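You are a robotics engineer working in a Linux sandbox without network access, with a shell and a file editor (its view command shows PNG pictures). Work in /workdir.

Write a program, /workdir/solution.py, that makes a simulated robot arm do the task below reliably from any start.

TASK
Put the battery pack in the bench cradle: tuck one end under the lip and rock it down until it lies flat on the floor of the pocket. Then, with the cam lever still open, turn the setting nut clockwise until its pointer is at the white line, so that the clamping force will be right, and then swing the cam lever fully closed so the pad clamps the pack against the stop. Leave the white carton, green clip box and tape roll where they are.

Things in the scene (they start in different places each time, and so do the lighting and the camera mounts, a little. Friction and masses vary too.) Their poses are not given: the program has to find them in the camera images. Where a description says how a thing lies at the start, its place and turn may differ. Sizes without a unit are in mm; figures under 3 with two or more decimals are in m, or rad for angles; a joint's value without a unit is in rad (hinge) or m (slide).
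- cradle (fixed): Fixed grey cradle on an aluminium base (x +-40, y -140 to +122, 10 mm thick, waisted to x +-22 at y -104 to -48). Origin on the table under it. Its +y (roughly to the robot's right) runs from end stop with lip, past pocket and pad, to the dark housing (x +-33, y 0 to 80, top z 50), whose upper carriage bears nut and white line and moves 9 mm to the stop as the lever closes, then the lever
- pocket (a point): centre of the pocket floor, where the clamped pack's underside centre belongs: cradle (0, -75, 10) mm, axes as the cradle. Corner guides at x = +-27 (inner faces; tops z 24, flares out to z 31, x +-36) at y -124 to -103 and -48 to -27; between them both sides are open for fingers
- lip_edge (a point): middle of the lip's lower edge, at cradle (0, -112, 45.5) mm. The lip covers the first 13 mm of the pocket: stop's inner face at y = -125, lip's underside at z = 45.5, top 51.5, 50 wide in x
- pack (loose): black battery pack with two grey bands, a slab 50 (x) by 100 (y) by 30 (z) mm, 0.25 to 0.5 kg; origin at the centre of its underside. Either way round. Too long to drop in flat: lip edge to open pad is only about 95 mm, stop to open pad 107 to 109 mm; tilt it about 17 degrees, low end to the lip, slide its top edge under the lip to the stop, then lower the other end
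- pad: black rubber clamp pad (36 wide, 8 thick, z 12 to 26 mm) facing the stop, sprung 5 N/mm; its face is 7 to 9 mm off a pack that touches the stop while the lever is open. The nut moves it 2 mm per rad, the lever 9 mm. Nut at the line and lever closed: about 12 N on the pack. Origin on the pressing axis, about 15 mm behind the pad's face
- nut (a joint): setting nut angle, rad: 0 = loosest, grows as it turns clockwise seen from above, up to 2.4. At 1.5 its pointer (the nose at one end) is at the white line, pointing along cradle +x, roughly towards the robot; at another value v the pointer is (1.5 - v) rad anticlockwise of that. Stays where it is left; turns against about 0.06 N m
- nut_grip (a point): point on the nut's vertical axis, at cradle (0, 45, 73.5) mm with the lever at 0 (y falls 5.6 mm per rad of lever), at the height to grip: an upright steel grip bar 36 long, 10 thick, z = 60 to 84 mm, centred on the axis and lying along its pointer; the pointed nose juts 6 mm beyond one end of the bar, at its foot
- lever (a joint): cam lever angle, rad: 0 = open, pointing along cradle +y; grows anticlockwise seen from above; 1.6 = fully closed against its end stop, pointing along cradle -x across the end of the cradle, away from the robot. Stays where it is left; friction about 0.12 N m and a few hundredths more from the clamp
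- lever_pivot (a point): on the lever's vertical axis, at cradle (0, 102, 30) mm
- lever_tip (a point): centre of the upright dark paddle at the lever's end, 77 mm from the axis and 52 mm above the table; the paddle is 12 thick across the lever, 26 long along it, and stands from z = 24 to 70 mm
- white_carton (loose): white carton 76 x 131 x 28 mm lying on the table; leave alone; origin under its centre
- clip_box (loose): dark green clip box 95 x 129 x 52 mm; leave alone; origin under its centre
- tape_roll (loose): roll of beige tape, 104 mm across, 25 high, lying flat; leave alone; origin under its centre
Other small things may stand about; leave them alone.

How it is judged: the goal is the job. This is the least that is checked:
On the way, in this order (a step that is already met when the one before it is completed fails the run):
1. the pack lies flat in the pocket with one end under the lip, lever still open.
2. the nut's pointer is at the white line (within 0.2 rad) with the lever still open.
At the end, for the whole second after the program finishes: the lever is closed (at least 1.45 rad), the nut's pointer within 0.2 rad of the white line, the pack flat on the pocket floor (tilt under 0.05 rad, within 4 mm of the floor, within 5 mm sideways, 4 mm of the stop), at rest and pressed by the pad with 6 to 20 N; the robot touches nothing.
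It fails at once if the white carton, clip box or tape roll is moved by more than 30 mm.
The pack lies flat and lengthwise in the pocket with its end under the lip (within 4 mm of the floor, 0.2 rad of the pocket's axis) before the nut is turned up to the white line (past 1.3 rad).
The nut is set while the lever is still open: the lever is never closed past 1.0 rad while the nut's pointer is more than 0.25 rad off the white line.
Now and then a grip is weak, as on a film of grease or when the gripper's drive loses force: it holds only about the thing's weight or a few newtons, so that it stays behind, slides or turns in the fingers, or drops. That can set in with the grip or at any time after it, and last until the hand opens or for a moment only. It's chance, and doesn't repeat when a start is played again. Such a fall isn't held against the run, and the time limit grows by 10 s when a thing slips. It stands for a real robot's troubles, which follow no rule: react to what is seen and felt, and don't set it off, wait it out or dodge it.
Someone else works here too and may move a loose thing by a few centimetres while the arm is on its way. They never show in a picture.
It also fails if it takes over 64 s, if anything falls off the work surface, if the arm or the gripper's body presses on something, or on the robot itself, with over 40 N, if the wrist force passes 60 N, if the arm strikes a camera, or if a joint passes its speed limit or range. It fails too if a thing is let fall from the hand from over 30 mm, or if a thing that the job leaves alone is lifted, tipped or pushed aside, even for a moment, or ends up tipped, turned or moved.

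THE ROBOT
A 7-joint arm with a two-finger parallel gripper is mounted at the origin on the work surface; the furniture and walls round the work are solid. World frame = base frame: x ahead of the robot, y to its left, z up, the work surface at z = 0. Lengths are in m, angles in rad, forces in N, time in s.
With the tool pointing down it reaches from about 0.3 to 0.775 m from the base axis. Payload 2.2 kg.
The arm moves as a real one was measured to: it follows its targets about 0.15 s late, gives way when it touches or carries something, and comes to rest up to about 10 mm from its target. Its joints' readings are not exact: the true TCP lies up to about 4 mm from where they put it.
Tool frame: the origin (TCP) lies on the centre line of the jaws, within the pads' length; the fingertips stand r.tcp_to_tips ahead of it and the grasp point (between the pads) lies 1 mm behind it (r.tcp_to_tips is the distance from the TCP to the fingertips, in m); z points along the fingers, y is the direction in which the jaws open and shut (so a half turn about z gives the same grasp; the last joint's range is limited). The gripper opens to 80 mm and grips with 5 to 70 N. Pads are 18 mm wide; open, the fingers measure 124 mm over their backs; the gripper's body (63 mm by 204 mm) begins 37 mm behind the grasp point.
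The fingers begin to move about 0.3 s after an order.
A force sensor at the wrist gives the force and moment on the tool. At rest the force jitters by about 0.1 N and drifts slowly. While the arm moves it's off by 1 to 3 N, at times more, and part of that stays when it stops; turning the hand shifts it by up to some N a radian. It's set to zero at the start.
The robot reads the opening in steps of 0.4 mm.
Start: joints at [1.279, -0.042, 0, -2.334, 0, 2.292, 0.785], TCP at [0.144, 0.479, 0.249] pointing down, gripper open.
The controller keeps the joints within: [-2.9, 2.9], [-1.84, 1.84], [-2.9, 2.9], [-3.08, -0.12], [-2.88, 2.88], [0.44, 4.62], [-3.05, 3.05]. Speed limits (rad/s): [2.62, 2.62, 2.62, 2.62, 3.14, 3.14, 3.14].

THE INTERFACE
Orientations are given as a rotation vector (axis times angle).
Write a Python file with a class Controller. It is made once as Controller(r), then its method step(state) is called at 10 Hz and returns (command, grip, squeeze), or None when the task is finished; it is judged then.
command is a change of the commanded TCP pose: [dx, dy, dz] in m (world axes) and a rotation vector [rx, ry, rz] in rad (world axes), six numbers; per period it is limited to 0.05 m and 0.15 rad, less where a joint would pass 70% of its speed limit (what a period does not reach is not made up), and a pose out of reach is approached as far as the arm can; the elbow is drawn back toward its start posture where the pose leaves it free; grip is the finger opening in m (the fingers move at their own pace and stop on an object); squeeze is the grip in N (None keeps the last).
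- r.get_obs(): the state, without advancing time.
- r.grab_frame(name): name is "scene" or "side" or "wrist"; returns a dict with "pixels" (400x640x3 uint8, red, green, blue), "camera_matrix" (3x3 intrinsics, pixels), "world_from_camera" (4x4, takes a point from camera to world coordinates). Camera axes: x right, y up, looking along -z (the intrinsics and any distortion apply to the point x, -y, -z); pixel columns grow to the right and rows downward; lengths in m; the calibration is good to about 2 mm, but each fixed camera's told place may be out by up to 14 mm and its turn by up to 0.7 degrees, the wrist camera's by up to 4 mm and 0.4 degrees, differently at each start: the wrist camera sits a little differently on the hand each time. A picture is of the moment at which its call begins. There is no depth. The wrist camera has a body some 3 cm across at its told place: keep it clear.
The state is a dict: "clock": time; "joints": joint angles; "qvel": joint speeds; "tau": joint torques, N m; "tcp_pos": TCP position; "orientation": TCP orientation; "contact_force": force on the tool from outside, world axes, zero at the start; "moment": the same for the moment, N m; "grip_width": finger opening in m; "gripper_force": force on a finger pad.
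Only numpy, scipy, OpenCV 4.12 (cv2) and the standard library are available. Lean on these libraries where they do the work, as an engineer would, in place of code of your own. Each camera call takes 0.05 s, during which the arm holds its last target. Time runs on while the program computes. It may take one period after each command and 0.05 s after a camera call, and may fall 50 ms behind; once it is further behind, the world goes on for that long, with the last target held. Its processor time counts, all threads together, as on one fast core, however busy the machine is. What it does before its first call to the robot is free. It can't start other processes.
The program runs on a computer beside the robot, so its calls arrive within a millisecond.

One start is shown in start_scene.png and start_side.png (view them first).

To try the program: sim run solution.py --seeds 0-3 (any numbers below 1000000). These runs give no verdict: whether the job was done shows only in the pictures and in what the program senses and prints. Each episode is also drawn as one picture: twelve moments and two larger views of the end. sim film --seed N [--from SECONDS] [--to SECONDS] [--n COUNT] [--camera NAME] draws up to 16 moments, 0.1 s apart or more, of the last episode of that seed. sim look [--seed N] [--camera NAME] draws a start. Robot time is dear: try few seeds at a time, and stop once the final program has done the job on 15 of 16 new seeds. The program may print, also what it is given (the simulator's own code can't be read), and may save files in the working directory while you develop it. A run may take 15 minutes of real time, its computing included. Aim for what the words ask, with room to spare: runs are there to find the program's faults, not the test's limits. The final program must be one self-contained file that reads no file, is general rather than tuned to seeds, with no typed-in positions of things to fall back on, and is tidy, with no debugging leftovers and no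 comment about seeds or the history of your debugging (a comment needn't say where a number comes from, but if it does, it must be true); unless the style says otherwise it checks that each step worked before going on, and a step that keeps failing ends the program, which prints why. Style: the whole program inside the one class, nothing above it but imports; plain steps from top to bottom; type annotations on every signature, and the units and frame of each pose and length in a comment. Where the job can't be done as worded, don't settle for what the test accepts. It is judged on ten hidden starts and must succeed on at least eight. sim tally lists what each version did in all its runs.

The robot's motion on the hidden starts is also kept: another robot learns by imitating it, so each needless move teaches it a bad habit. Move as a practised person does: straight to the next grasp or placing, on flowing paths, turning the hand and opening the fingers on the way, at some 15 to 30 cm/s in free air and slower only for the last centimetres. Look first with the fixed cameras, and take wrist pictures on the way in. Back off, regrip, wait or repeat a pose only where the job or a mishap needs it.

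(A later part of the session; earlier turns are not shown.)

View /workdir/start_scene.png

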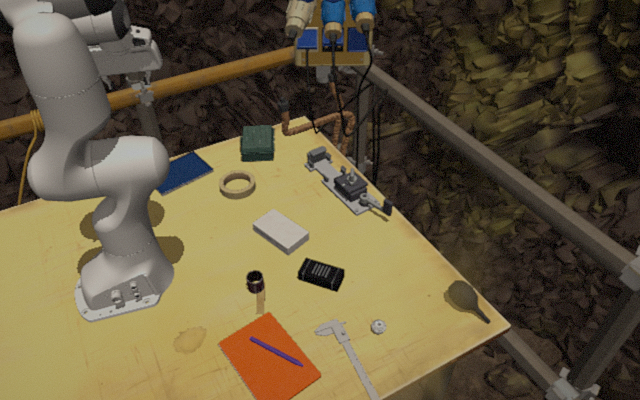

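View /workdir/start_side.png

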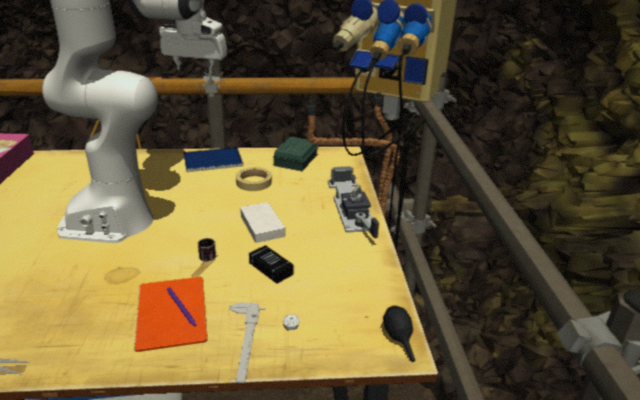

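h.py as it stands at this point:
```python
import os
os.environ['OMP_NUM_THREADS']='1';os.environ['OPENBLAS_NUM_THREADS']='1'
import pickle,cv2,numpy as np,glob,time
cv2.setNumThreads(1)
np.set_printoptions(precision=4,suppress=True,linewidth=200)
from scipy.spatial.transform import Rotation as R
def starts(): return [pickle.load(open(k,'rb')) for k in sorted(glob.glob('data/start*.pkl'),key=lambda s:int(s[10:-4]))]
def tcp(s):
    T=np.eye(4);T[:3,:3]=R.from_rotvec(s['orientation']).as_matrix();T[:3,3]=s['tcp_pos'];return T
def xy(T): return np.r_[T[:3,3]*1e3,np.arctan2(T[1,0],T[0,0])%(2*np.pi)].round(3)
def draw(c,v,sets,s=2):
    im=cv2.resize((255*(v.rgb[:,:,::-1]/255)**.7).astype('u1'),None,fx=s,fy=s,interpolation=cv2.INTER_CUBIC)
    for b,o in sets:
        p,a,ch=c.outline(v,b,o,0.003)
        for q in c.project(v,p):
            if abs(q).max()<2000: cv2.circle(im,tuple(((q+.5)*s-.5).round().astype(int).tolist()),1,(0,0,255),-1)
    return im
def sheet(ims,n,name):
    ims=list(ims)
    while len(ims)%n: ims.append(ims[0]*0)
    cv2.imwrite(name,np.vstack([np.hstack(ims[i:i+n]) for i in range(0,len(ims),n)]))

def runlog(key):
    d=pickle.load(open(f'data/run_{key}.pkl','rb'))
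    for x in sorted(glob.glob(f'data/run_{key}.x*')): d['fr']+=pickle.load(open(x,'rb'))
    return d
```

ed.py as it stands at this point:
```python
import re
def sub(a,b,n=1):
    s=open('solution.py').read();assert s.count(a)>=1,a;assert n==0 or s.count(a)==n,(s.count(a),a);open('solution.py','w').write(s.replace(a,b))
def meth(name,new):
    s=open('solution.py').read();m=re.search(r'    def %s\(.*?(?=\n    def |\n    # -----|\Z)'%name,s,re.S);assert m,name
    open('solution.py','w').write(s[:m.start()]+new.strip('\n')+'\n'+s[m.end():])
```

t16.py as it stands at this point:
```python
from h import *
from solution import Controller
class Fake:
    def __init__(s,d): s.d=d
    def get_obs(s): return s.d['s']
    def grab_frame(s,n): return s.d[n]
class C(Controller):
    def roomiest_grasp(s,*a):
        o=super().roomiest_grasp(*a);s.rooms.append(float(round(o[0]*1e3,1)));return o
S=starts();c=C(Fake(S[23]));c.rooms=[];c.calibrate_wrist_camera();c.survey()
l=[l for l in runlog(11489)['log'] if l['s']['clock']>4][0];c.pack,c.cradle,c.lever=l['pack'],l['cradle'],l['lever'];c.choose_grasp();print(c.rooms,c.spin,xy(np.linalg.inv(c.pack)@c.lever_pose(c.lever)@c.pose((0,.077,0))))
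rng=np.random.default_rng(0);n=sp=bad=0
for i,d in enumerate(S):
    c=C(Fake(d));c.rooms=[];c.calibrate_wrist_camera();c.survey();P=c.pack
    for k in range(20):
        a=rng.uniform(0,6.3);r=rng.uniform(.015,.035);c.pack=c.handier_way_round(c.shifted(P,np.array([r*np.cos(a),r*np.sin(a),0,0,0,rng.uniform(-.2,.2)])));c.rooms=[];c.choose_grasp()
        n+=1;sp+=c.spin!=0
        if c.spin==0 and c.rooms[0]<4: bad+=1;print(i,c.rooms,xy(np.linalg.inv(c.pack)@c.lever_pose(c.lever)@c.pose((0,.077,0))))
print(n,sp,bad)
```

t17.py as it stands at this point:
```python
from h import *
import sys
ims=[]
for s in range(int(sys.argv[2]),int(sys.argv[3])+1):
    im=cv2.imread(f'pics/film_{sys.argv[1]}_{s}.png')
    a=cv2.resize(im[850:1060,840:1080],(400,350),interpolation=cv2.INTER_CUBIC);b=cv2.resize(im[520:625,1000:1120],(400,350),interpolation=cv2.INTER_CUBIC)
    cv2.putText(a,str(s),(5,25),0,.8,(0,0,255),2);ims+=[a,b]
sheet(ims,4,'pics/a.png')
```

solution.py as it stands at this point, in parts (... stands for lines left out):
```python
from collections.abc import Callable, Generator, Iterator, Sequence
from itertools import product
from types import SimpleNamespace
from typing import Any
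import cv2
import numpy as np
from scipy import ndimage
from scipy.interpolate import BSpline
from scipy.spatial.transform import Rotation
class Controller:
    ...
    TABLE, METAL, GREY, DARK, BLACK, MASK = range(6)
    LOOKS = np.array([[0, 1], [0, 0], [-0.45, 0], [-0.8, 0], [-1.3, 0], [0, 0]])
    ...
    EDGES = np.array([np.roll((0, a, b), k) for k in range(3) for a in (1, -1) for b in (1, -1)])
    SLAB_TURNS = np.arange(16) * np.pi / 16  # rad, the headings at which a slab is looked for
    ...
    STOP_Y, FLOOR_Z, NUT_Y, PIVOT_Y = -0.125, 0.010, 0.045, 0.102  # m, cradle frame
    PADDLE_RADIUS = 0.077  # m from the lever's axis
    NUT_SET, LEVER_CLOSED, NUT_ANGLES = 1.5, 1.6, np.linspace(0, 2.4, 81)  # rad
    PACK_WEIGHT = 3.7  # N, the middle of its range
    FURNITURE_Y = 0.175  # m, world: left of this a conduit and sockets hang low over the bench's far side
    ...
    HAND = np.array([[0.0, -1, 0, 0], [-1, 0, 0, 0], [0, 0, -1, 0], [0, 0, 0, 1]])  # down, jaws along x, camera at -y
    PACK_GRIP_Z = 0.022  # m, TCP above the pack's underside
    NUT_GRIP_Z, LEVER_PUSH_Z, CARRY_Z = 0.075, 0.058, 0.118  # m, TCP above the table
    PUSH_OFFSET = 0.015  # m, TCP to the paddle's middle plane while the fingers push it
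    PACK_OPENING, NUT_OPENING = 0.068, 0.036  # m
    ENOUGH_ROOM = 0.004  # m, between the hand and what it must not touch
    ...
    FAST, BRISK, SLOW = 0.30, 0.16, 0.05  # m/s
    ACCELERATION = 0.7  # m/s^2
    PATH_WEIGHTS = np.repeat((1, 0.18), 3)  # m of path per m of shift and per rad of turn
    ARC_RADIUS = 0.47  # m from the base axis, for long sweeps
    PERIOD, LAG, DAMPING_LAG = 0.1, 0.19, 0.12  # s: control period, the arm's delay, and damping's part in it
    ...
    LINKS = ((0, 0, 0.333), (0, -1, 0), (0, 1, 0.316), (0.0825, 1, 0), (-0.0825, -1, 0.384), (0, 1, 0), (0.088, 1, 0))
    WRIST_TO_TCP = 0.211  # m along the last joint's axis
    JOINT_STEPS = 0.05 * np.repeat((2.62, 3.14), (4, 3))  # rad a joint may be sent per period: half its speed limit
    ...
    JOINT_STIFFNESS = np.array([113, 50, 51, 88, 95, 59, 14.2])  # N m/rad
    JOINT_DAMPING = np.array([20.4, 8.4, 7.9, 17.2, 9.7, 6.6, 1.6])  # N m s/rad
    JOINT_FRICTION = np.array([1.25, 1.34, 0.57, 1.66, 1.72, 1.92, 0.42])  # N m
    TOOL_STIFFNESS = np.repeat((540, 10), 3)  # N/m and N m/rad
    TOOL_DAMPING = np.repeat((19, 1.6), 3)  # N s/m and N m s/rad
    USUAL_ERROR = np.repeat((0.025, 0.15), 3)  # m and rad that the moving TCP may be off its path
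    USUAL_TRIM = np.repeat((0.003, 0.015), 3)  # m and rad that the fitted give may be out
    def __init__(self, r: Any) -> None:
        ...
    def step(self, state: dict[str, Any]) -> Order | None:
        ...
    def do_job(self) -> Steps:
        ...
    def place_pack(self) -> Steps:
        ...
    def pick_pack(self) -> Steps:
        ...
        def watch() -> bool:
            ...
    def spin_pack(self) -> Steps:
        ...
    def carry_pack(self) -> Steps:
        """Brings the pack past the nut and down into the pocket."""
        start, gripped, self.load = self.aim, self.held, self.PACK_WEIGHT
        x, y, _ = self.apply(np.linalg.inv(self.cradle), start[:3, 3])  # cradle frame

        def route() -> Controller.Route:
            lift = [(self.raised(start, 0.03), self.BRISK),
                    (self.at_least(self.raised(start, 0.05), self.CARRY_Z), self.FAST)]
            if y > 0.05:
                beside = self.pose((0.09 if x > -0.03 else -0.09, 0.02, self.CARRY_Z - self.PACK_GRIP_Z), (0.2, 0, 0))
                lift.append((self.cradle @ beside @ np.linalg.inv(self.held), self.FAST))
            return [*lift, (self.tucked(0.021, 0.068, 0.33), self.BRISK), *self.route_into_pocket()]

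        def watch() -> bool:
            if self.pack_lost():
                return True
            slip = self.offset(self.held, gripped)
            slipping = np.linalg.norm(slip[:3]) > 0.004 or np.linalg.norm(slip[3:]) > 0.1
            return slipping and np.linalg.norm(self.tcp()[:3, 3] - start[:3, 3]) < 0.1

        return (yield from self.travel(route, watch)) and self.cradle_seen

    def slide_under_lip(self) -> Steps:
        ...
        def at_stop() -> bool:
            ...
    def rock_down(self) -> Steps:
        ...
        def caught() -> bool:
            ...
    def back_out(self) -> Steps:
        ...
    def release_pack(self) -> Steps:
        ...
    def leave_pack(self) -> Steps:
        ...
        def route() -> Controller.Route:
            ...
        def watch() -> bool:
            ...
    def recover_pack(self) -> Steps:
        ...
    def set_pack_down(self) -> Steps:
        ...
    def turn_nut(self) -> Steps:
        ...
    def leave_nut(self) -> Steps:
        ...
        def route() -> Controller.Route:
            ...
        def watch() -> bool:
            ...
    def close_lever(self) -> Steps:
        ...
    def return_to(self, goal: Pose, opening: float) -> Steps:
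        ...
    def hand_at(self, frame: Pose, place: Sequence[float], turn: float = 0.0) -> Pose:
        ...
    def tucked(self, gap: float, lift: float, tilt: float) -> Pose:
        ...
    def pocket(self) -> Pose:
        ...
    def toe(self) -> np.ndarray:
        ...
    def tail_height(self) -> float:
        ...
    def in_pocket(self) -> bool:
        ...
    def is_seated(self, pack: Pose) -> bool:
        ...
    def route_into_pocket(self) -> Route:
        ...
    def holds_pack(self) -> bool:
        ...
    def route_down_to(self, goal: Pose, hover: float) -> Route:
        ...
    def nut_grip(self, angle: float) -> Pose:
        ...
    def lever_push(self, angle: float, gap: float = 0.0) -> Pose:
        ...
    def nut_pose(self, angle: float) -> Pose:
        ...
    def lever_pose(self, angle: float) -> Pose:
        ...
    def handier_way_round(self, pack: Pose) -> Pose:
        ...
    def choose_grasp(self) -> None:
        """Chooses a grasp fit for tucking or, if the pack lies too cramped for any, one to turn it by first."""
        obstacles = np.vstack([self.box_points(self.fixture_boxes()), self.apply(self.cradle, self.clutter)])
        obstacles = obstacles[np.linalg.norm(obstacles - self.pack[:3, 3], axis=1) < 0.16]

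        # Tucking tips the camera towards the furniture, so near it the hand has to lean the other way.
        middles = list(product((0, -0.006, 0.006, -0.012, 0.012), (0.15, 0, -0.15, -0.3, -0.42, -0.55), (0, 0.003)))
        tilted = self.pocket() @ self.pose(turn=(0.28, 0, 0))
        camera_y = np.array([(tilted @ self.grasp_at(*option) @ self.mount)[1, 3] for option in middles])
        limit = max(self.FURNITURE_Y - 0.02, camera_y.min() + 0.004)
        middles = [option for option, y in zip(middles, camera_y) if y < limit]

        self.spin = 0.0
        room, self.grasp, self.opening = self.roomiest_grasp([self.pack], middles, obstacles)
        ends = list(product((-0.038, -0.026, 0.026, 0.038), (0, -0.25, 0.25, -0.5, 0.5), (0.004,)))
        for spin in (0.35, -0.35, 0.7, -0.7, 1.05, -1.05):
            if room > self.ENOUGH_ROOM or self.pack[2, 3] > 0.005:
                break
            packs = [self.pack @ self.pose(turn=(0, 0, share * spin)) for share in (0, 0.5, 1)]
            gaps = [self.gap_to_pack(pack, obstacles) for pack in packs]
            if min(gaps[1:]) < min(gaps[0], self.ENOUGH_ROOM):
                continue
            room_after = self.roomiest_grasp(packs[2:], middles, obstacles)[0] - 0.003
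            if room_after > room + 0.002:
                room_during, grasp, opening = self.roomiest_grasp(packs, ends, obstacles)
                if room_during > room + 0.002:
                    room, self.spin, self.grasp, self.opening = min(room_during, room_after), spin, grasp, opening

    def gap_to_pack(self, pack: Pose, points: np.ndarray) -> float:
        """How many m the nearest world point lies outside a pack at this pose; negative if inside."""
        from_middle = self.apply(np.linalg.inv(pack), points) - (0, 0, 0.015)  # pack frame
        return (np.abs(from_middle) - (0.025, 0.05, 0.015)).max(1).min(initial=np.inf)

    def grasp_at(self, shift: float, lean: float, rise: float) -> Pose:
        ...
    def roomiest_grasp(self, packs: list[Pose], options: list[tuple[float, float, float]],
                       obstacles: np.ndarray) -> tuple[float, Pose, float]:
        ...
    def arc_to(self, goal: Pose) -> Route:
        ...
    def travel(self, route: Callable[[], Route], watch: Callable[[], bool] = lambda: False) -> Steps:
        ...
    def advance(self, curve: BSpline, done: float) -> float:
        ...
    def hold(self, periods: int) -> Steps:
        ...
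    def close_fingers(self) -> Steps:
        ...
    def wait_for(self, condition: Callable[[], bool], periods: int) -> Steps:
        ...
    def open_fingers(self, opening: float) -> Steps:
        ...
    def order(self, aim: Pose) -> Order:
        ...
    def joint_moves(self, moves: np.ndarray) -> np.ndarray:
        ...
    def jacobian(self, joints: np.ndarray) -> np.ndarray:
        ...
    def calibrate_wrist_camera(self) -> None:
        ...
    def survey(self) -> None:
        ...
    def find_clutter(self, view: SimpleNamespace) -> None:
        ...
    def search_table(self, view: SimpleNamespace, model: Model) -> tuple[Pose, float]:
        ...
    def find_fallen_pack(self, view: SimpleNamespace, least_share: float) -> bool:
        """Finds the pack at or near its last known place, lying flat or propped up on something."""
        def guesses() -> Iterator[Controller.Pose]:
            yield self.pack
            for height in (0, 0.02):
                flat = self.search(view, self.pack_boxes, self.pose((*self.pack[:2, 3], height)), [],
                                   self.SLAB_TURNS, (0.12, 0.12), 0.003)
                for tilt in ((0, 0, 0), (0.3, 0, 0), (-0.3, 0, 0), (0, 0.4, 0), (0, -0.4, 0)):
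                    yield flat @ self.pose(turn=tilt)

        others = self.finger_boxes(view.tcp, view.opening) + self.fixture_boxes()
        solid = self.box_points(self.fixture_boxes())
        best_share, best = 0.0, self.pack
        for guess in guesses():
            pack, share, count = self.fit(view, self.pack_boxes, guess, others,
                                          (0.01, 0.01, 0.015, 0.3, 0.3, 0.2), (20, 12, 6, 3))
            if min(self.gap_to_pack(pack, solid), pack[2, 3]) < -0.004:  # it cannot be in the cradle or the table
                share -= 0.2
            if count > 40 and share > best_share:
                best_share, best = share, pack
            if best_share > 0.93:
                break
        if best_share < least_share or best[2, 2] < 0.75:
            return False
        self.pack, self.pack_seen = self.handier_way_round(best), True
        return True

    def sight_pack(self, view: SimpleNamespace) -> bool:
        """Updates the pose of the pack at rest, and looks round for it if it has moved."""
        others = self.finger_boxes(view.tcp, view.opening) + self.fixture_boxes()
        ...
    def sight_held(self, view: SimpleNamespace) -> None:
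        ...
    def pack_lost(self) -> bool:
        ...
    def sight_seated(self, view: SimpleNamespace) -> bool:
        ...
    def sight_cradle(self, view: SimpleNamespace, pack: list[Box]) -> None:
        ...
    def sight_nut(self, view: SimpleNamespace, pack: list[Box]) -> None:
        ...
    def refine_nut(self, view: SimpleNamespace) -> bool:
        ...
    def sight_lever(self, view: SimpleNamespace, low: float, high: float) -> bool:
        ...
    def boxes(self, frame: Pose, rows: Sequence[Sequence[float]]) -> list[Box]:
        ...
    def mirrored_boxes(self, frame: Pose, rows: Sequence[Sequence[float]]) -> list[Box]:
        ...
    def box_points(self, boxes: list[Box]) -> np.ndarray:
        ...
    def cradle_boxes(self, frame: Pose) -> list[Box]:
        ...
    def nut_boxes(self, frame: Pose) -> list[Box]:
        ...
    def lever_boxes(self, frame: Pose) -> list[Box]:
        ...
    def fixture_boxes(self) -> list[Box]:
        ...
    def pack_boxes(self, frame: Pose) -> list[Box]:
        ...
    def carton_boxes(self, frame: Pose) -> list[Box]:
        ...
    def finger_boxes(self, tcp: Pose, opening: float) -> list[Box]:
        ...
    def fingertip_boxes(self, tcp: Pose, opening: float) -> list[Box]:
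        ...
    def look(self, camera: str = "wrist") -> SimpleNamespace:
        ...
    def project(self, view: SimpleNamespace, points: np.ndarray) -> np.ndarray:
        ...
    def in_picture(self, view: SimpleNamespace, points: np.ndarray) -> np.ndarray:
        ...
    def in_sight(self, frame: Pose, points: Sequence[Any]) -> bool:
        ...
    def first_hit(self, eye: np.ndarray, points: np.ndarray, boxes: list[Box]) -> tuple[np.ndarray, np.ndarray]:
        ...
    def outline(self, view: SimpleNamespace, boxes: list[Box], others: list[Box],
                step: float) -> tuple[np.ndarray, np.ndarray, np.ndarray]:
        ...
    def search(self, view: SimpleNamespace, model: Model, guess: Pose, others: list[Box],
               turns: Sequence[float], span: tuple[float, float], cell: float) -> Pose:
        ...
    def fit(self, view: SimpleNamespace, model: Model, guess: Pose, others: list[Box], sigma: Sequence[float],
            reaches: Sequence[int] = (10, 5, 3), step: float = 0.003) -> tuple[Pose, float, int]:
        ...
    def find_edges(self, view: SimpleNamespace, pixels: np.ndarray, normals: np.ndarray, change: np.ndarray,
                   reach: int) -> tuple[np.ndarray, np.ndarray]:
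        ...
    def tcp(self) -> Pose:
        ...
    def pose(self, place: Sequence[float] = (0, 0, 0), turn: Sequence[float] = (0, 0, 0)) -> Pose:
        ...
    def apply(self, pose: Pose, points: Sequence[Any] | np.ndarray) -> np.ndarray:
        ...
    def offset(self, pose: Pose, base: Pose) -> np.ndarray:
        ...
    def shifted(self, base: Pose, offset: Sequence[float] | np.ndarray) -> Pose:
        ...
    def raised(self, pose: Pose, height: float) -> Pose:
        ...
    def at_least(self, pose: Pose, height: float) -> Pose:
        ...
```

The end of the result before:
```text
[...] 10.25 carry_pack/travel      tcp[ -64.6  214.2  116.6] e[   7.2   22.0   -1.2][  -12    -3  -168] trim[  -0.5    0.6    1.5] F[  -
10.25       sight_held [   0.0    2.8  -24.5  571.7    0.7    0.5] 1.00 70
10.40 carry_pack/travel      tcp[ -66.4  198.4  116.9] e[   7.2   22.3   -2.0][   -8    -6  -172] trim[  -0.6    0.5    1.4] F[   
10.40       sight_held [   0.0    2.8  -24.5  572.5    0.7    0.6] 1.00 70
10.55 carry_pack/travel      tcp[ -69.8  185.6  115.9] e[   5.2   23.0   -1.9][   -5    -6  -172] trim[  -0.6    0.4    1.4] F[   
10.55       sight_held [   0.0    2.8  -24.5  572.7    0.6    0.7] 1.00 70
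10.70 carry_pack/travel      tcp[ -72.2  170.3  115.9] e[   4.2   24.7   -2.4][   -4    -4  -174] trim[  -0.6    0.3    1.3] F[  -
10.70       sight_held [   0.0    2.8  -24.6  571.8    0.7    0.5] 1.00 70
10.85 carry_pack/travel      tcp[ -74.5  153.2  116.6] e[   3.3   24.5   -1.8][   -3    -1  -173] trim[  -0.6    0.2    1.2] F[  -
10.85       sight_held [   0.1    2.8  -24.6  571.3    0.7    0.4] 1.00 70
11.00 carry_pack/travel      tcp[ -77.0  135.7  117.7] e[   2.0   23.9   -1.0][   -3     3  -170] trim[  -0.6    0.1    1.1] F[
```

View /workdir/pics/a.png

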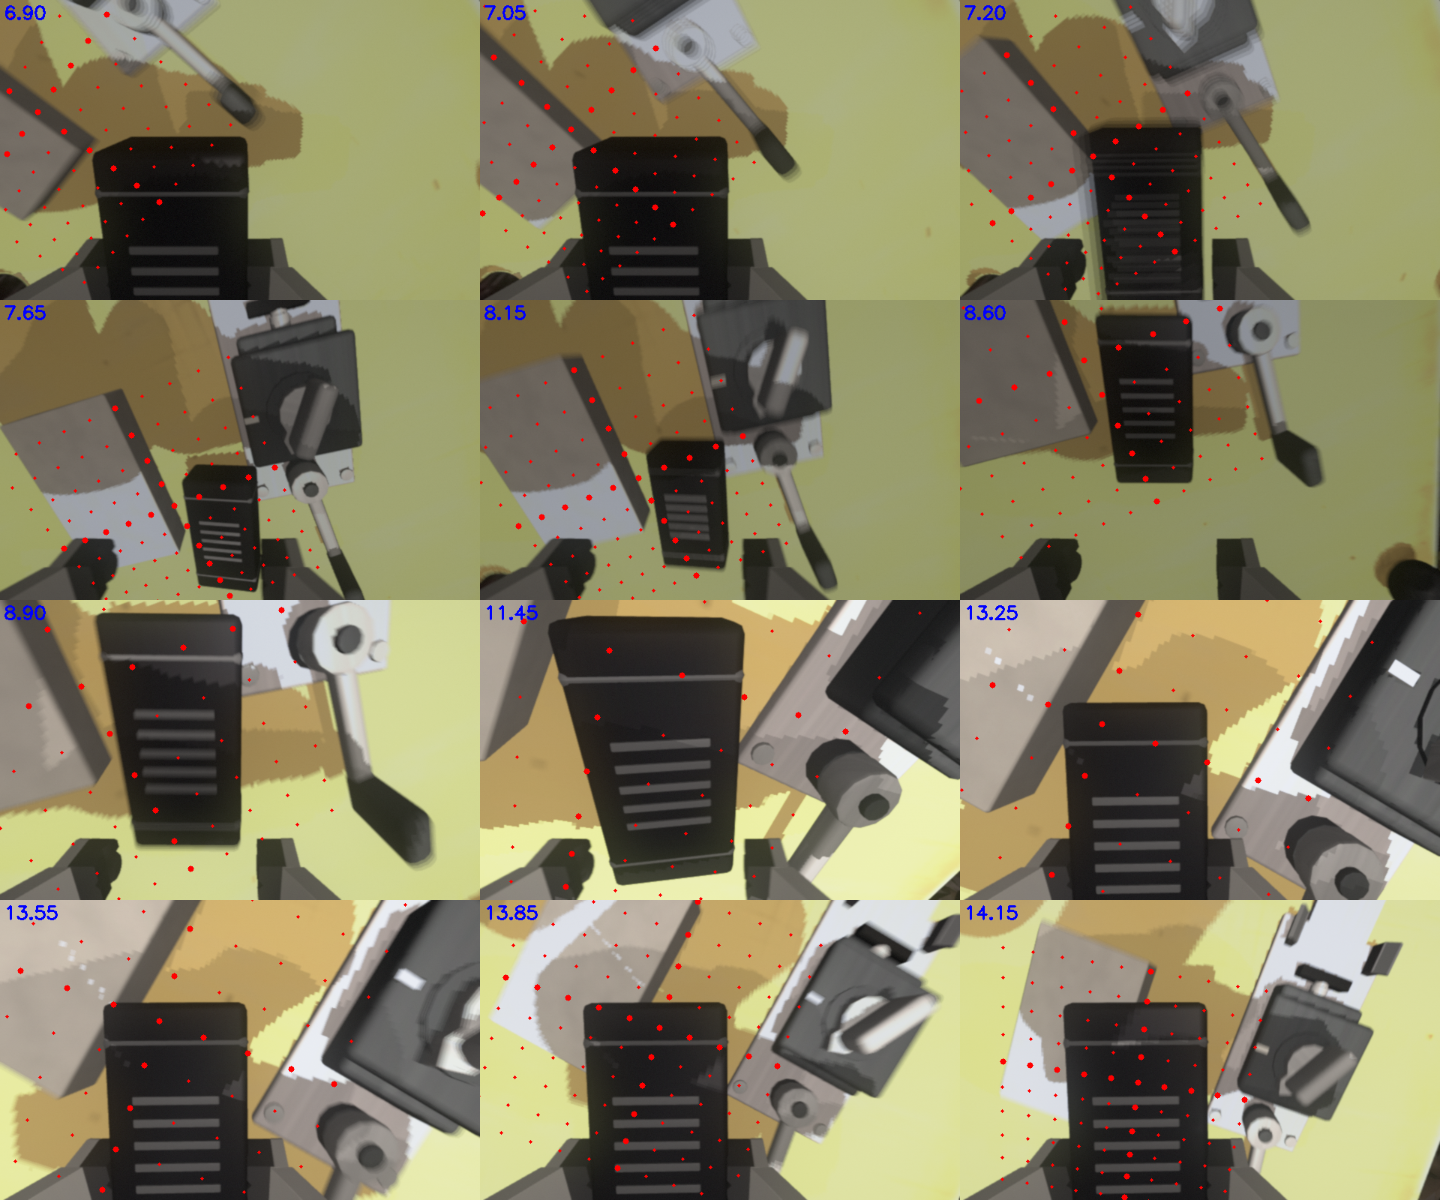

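```bash
cd /workdir && cat > t18.py <<'E'
from h import *
from solution import Controller
c=Controller(None)
for key in (20729,24130,8769,3945,9225,15483,26511,11489,11932,7670,412):
    d=runlog(key);last=-9;out=[]
    for f in d['fr']:
        for q in f['fits']:
            if q['who']=='sight_held':
                if f['s']['clock']-last>.5:
                    o=c.offset(q['out'][0],q['guess']);out.append('t%.1f %.1fmm %.3frad (%.2f,%d)'%(f['s']['clock'],np.linalg.norm(o[:3])*1e3,np.linalg.norm(o[3:]),*q['out'][1:]))
                last=f['s']['clock']
    print(key,out)
E
python3 t18.py
```

```text
20729 ['t9.1 1.2mm 0.010rad (1.00,70)']
24130 ['t5.4 2.8mm 0.007rad (0.99,71)', 't13.1 1.6mm 0.015rad (0.90,79)']
8769 ['t5.2 1.3mm 0.015rad (1.00,67)', 't16.2 0.5mm 0.008rad (0.99,77)']
3945 ['t5.7 0.3mm 0.002rad (0.99,79)', 't12.7 2.8mm 0.002rad (0.86,56)']
9225 ['t5.2 0.3mm 0.004rad (0.99,82)', 't13.4 0.3mm 0.002rad (0.95,71)']
15483 ['t5.3 0.4mm 0.005rad (1.00,83)']
26511 ['t7.8 0.9mm 0.006rad (0.99,66)']
11489 ['t5.5 0.4mm 0.001rad (1.00,70)']
11932 ['t5.9 0.3mm 0.001rad (1.00,64)']
7670 ['t4.8 0.3mm 0.008rad (0.99,81)']
412 []
```

```bash
cd /workdir && cp solution.py old_v15.py && cat > e19.py <<'E'
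from ed import *
sub("start, gripped, self.load = self.aim, self.held, self.PACK_WEIGHT","start, holds, self.load = self.aim, [], self.PACK_WEIGHT")
sub("""            slip = self.offset(self.held, gripped)
""","""            holds.append(self.held)
            slip = self.offset(holds[-1], holds[0])  # tool frame
""")
sub("""        self.pack, self.pack_seen = self.handier_way_round(best), True
        return True
""","""        self.pack, self.pack_seen = self.handier_way_round(best), True
        if best[2, 3] < 0.005 and best[2, 2] > 0.995:  # flat on the table, which pins its pose down better
            self.pack = self.pose((*best[:2, 3], 0), (0, 0, np.arctan2(self.pack[1, 0], self.pack[0, 0])))
            self.sight_pack(view)
        return True
""")
meth('gap_to_pack','''
    def gaps_to_pack(self, pack: Pose, points: np.ndarray) -> np.ndarray:
        """How many m each world point lies outside a pack at this pose; negative if inside."""
        from_middle = self.apply(np.linalg.inv(pack), points) - (0, 0, 0.015)  # pack frame
        return (np.abs(from_middle) - (0.025, 0.05, 0.015)).max(1)
''')
sub("""            if min(self.gap_to_pack(pack, solid), pack[2, 3]) < -0.004:  # it cannot be in the cradle or the table
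""","""            if min(self.gaps_to_pack(pack, solid).min(), pack[2, 3]) < -0.004:  # sunk into the cradle or the table
""")
sub("""            packs = [self.pack @ self.pose(turn=(0, 0, share * spin)) for share in (0, 0.5, 1)]
            gaps = [self.gap_to_pack(pack, obstacles) for pack in packs]
            if min(gaps[1:]) < min(gaps[0], self.ENOUGH_ROOM):
                continue
            room_after = self.roomiest_grasp(packs[2:], middles, obstacles)[0] - 0.003
""","""            packs = [self.pack @ self.pose(turn=(0, 0, turn)) for turn in np.linspace(0, spin, 7)]
            gaps = np.array([self.gaps_to_pack(pack, obstacles) for pack in packs])
            if (gaps < np.minimum(gaps[0] - 0.001, self.ENOUGH_ROOM)).any():  # the pack would sweep into something
                continue
            room_after = self.roomiest_grasp(packs[-1:], middles, obstacles)[0] - 0.003
""")
sub("self.roomiest_grasp(packs, ends, obstacles)","self.roomiest_grasp(packs[::3], ends, obstacles)")
E
python3 e19.py; python3 t16.py | tail -7; awk 'length>120{print FNR": "$0}' solution.py; python3 - <<'E'
import ast
t=ast.parse(open('/workdir/solution.py').read())
print([type(n).__name__ for n in t.body])
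for n in ast.walk(t):
    if isinstance(n,ast.FunctionDef):
        if n.returns is None or any(a.annotation is None for a in n.args.args if a.arg!='self'): print('unannotated',n.name)
src=open('/workdir/solution.py').read()
import re
for name in set(re.findall(r'def (\w+)',src))|set(re.findall(r'\b([A-Z][A-Z_]{3,})\b',src)):
    if len(re.findall(r'\b'+name+r'\b',src))<2: print('unused',name)
E
sim run solution.py --seeds 40-47 | grep -v drawn
```

```text
1 [-0.2] [-109.949   28.791    0.       5.854]
1 [3.3, 4.9, 7.9, 8.0, 8.0, 8.0, 8.0] [-117.445    7.103    0.       5.708]
10 [3.3, 8.0, 3.3, 6.9] [57.857 -8.645  0.     6.159]
10 [3.7, 8.0, -4.5, 8.0, 8.0, 8.0, 8.0] [ 86.625 -15.371   0.      6.166]
18 [3.0, 6.1, 7.5, 7.8] [-106.943   -2.563    0.       0.528]
22 [3.1, 8.0, -11.9, 8.0, -12.1, 8.0, 3.9] [89.111 -7.87   0.     0.832]
480 47 6
['ImportFrom', 'ImportFrom', 'ImportFrom', 'ImportFrom', 'Import', 'Import', 'ImportFrom', 'ImportFrom', 'ImportFrom', 'ClassDef']
unused __init__
seed 40: ran (21.33 s, 0.08 s of it while the program computed)
  peaks (forces smoothed over 0.04 s; joint_speed as a share of its limit): {'wrist_N': 7.26, 'joint_speed': 0.41}
  printed:
    Done: pack seated, nut at 1.49 rad, lever at 1.58 rad
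seed 41: ran (20.42 s, 0.07 s of it while the program computed)
  peaks (forces smoothed over 0.04 s; joint_speed as a share of its limit): {'wrist_N': 6.81, 'joint_speed': 0.38}; upsets: ['pack was moved 15 mm at 2.6 s']
  printed:
    Done: pack seated, nut at 1.50 rad, lever at 1.58 rad
seed 42: ran (19.97 s, 0.07 s of it while the program computed)
  peaks (forces smoothed over 0.04 s; joint_speed as a share of its limit): {'wrist_N': 7.34, 'joint_speed': 0.39}
  printed:
    Done: pack seated, nut at 1.52 rad, lever at 1.59 rad
seed 43: ran (20.67 s, 0.07 s of it while the program computed)
  peaks (forces smoothed over 0.04 s; joint_speed as a share of its limit): {'wrist_N': 8.15, 'joint_speed': 0.36}
  printed:
    Done: pack seated, nut at 1.40 rad, lever at 1.56 rad
seed 44: ran (21.21 s, 0.06 s of it while the program computed)
  peaks (forces smoothed over 0.04 s; joint_speed as a share of its limit): {'wrist_N': 7.6, 'joint_speed': 0.4}
  printed:
    Done: pack seated, nut at 1.55 rad, lever at 1.59 rad
seed 45: ran (20.56 s, 0.06 s of it while the program computed)
  peaks (forces smoothed over 0.04 s; joint_speed as a share of its limit): {'wrist_N': 8.54, 'joint_speed': 0.41}
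  printed:
    Done: pack seated, nut at 1.50 rad, lever at 1.62 rad
seed 46: ran (24.17 s, 0.07 s of it while the program computed)
  peaks (forces smoothed over 0.04 s; joint_speed as a share of its limit): {'wrist_N': 9.09, 'joint_speed': 0.36}
  printed:
    Done: pack seated, nut at 1.49 rad, lever at 1.59 rad
seed 47: ran (21.12 s, 0.07 s of it while the program computed)
  peaks (forces smoothed over 0.04 s; joint_speed as a share of its limit): {'wrist_N': 6.5, 'joint_speed': 0.36}
  printed:
    Done: pack seated, nut at 1.51 rad, lever at 1.58 rad
8 run
```

```bash
cd /workdir && sim run solution.py --seeds 48-55 | grep -v drawn; ls -t pics/film_*_40.png pics/film_*_48.png; sim film --seed 43 --from 14 --to 16.5 --n 12 --camera wrist; sim film --seed 46 --from 4 --to 19 --n 16 --camera wrist; sim tally | tail -2
```

```text
seed 48: ran (20.07 s, 0.07 s of it while the program computed)
  peaks (forces smoothed over 0.04 s; joint_speed as a share of its limit): {'wrist_N': 7.88, 'joint_speed': 0.37}; upsets: ['pack was moved 16 mm at 2.5 s']
  printed:
    Done: pack seated, nut at 1.51 rad, lever at 1.58 rad
seed 49: ran (20.92 s, 0.07 s of it while the program computed)
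  peaks (forces smoothed over 0.04 s; joint_speed as a share of its limit): {'wrist_N': 6.87, 'joint_speed': 0.41}; upsets: ['pack was moved 26 mm at 3.3 s']
  printed:
    Done: pack seated, nut at 1.48 rad, lever at 1.59 rad
seed 50: ran (20.15 s)
  peaks (forces smoothed over 0.04 s; joint_speed as a share of its limit): {'wrist_N': 6.64, 'joint_speed': 0.37}
  printed:
    Done: pack seated, nut at 1.47 rad, lever at 1.56 rad
seed 51: ran (21.37 s, 0.07 s of it while the program computed)
  peaks (forces smoothed over 0.04 s; joint_speed as a share of its limit): {'wrist_N': 9.77, 'joint_speed': 0.37}
  printed:
    Done: pack seated, nut at 1.48 rad, lever at 1.58 rad
seed 52: ran (21.72 s, 0.07 s of it while the program computed)
  peaks (forces smoothed over 0.04 s; joint_speed as a share of its limit): {'wrist_N': 7.22, 'joint_speed': 0.4}
  printed:
    Done: pack seated, nut at 1.50 rad, lever at 1.58 rad
seed 53: ran (23.81 s, 0.06 s of it while the program computed)
  peaks (forces smoothed over 0.04 s; joint_speed as a share of its limit): {'wrist_N': 7.57, 'joint_speed': 0.41}
  printed:
    Done: pack seated, nut at 1.50 rad, lever at 1.59 rad
seed 54: ran (21.83 s, 0.08 s of it while the program computed)
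  peaks (forces smoothed over 0.04 s; joint_speed as a share of its limit): {'wrist_N': 7.47, 'joint_speed': 0.35}; upsets: ['pack was moved 30 mm at 3.5 s']
  printed:
    Done: pack seated, nut at 1.49 rad, lever at 1.56 rad
seed 55: ran (21.71 s, 0.06 s of it while the program computed)
  peaks (forces smoothed over 0.04 s; joint_speed as a share of its limit): {'wrist_N': 7.29, 'joint_speed': 0.4}; upsets: ['pack was moved 21 mm at 3.3 s']
  printed:
    Done: pack seated, nut at 1.50 rad, lever at 1.58 rad
8 run
pics/film_99_48.png
pics/film_91_40.png
picture: /workdir/pics/part_8_43.png
picture: /workdir/pics/part_9_46.png
version 16, dev.py: 1 runs, on seeds 33; peak wrist force 9 N, highest fall 0 mm, largest shift of a thing to be left alone 0 mm
version 17, solution.py as it stands: 16 runs, on seeds 40-55; peak wrist force 10 N, highest fall 0 mm, largest shift of a thing to be left alone 0 mm
```

```bash
cd /workdir && python3 t17.py 91 40 47; cp pics/a.png pics/b.png; python3 t17.py 99 48 55; sim film --seed 53 --from 4 --to 19 --n 16 --camera wrist
```

View /workdir/pics/part_8_43.png

View /workdir/pics/part_9_46.png

View /workdir/pics/b.png

View /workdir/pics/a.png

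View /workdir/pics/part_10_53.png

```text
picture: /workdir/pics/part_10_53.png
```

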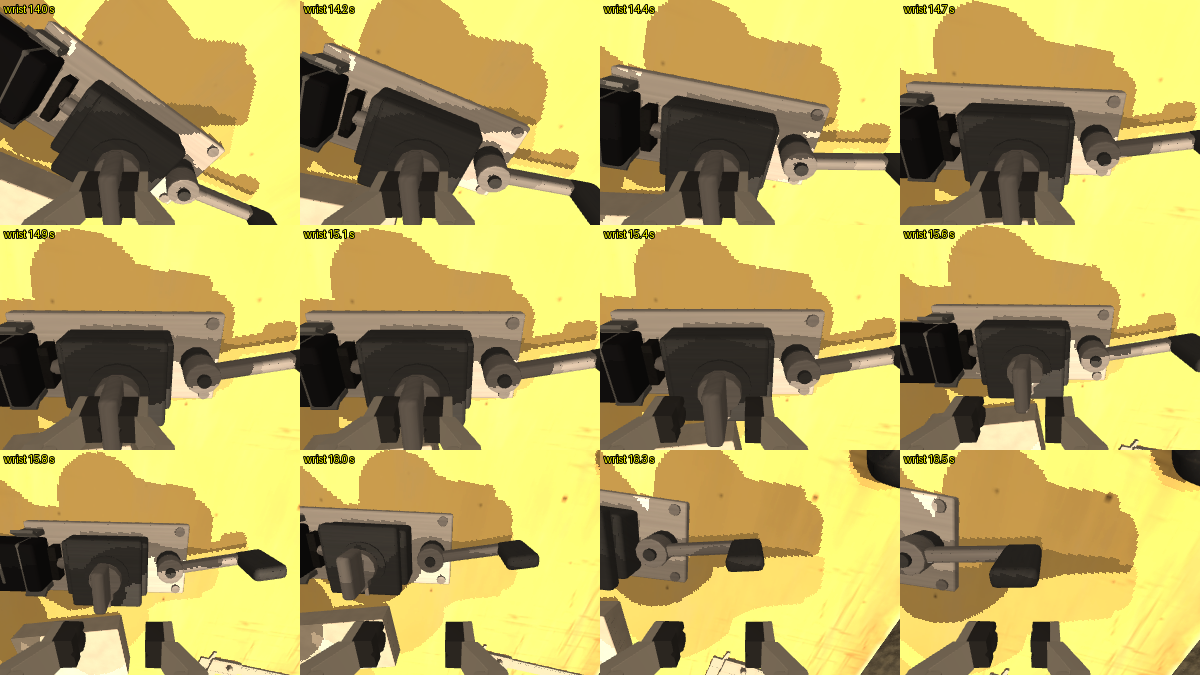

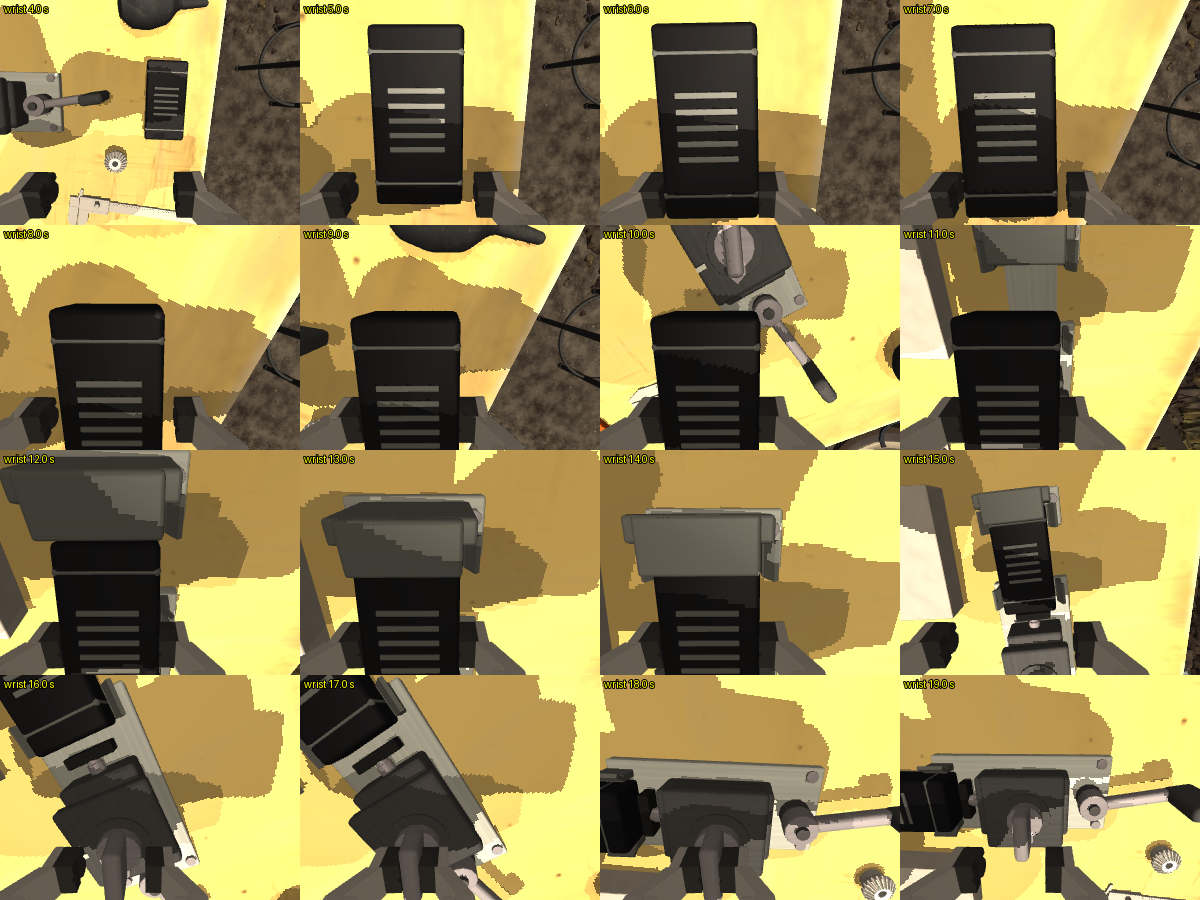

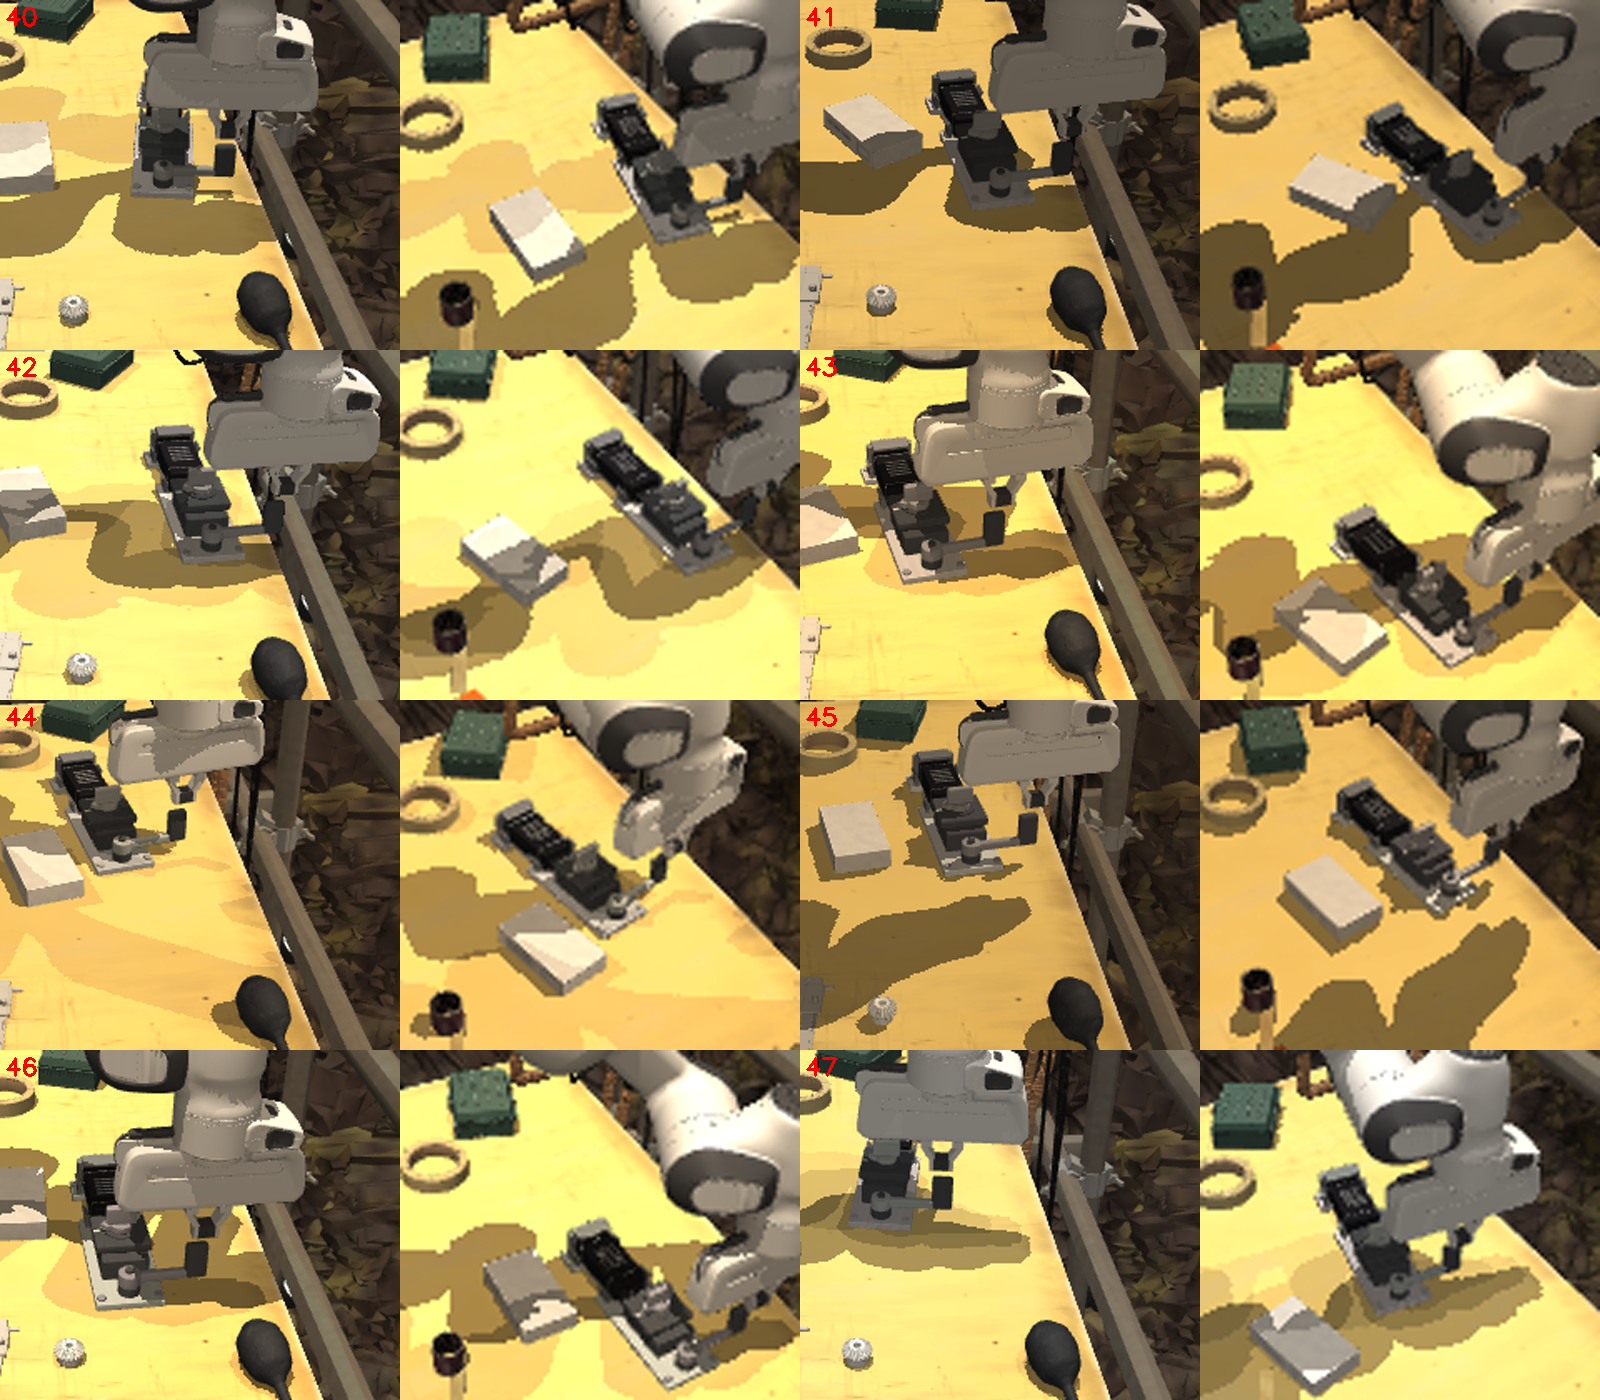

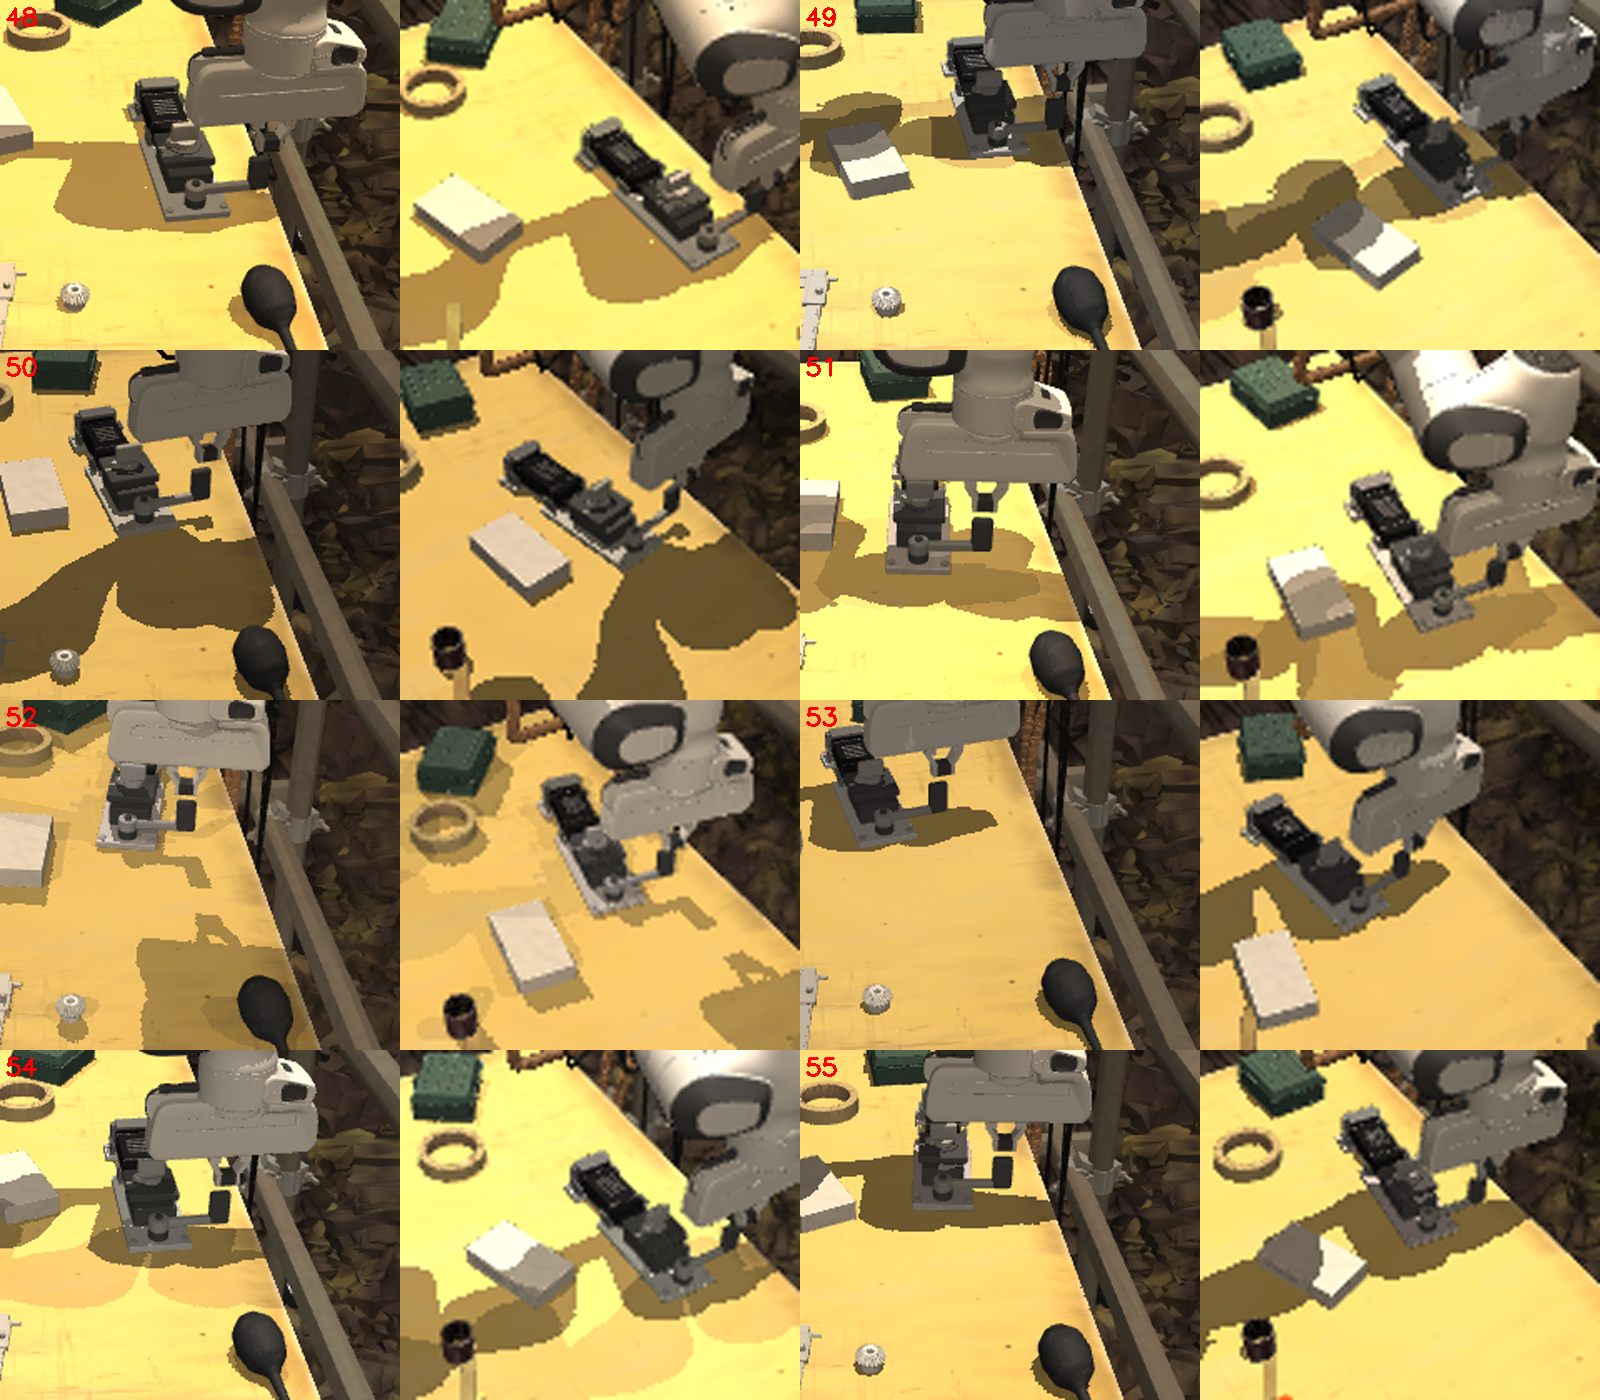

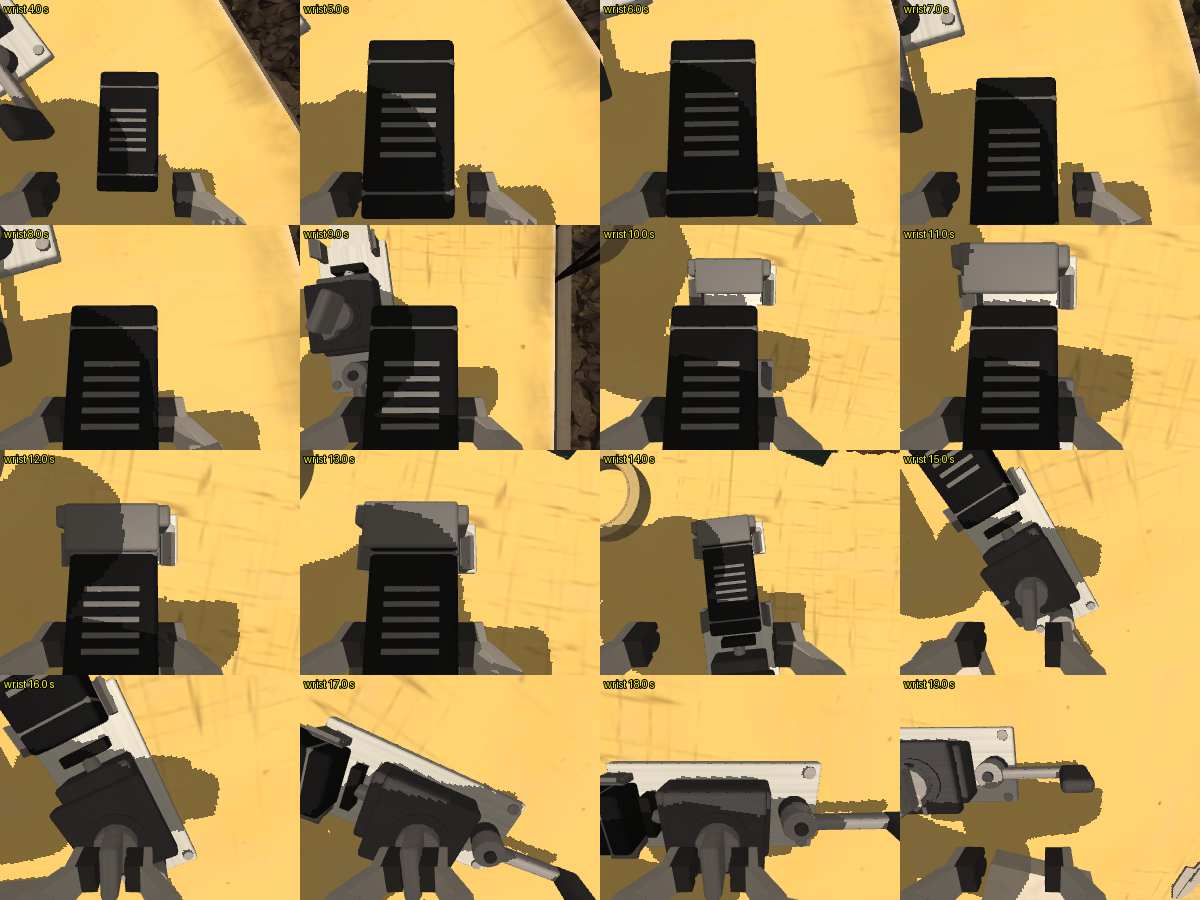

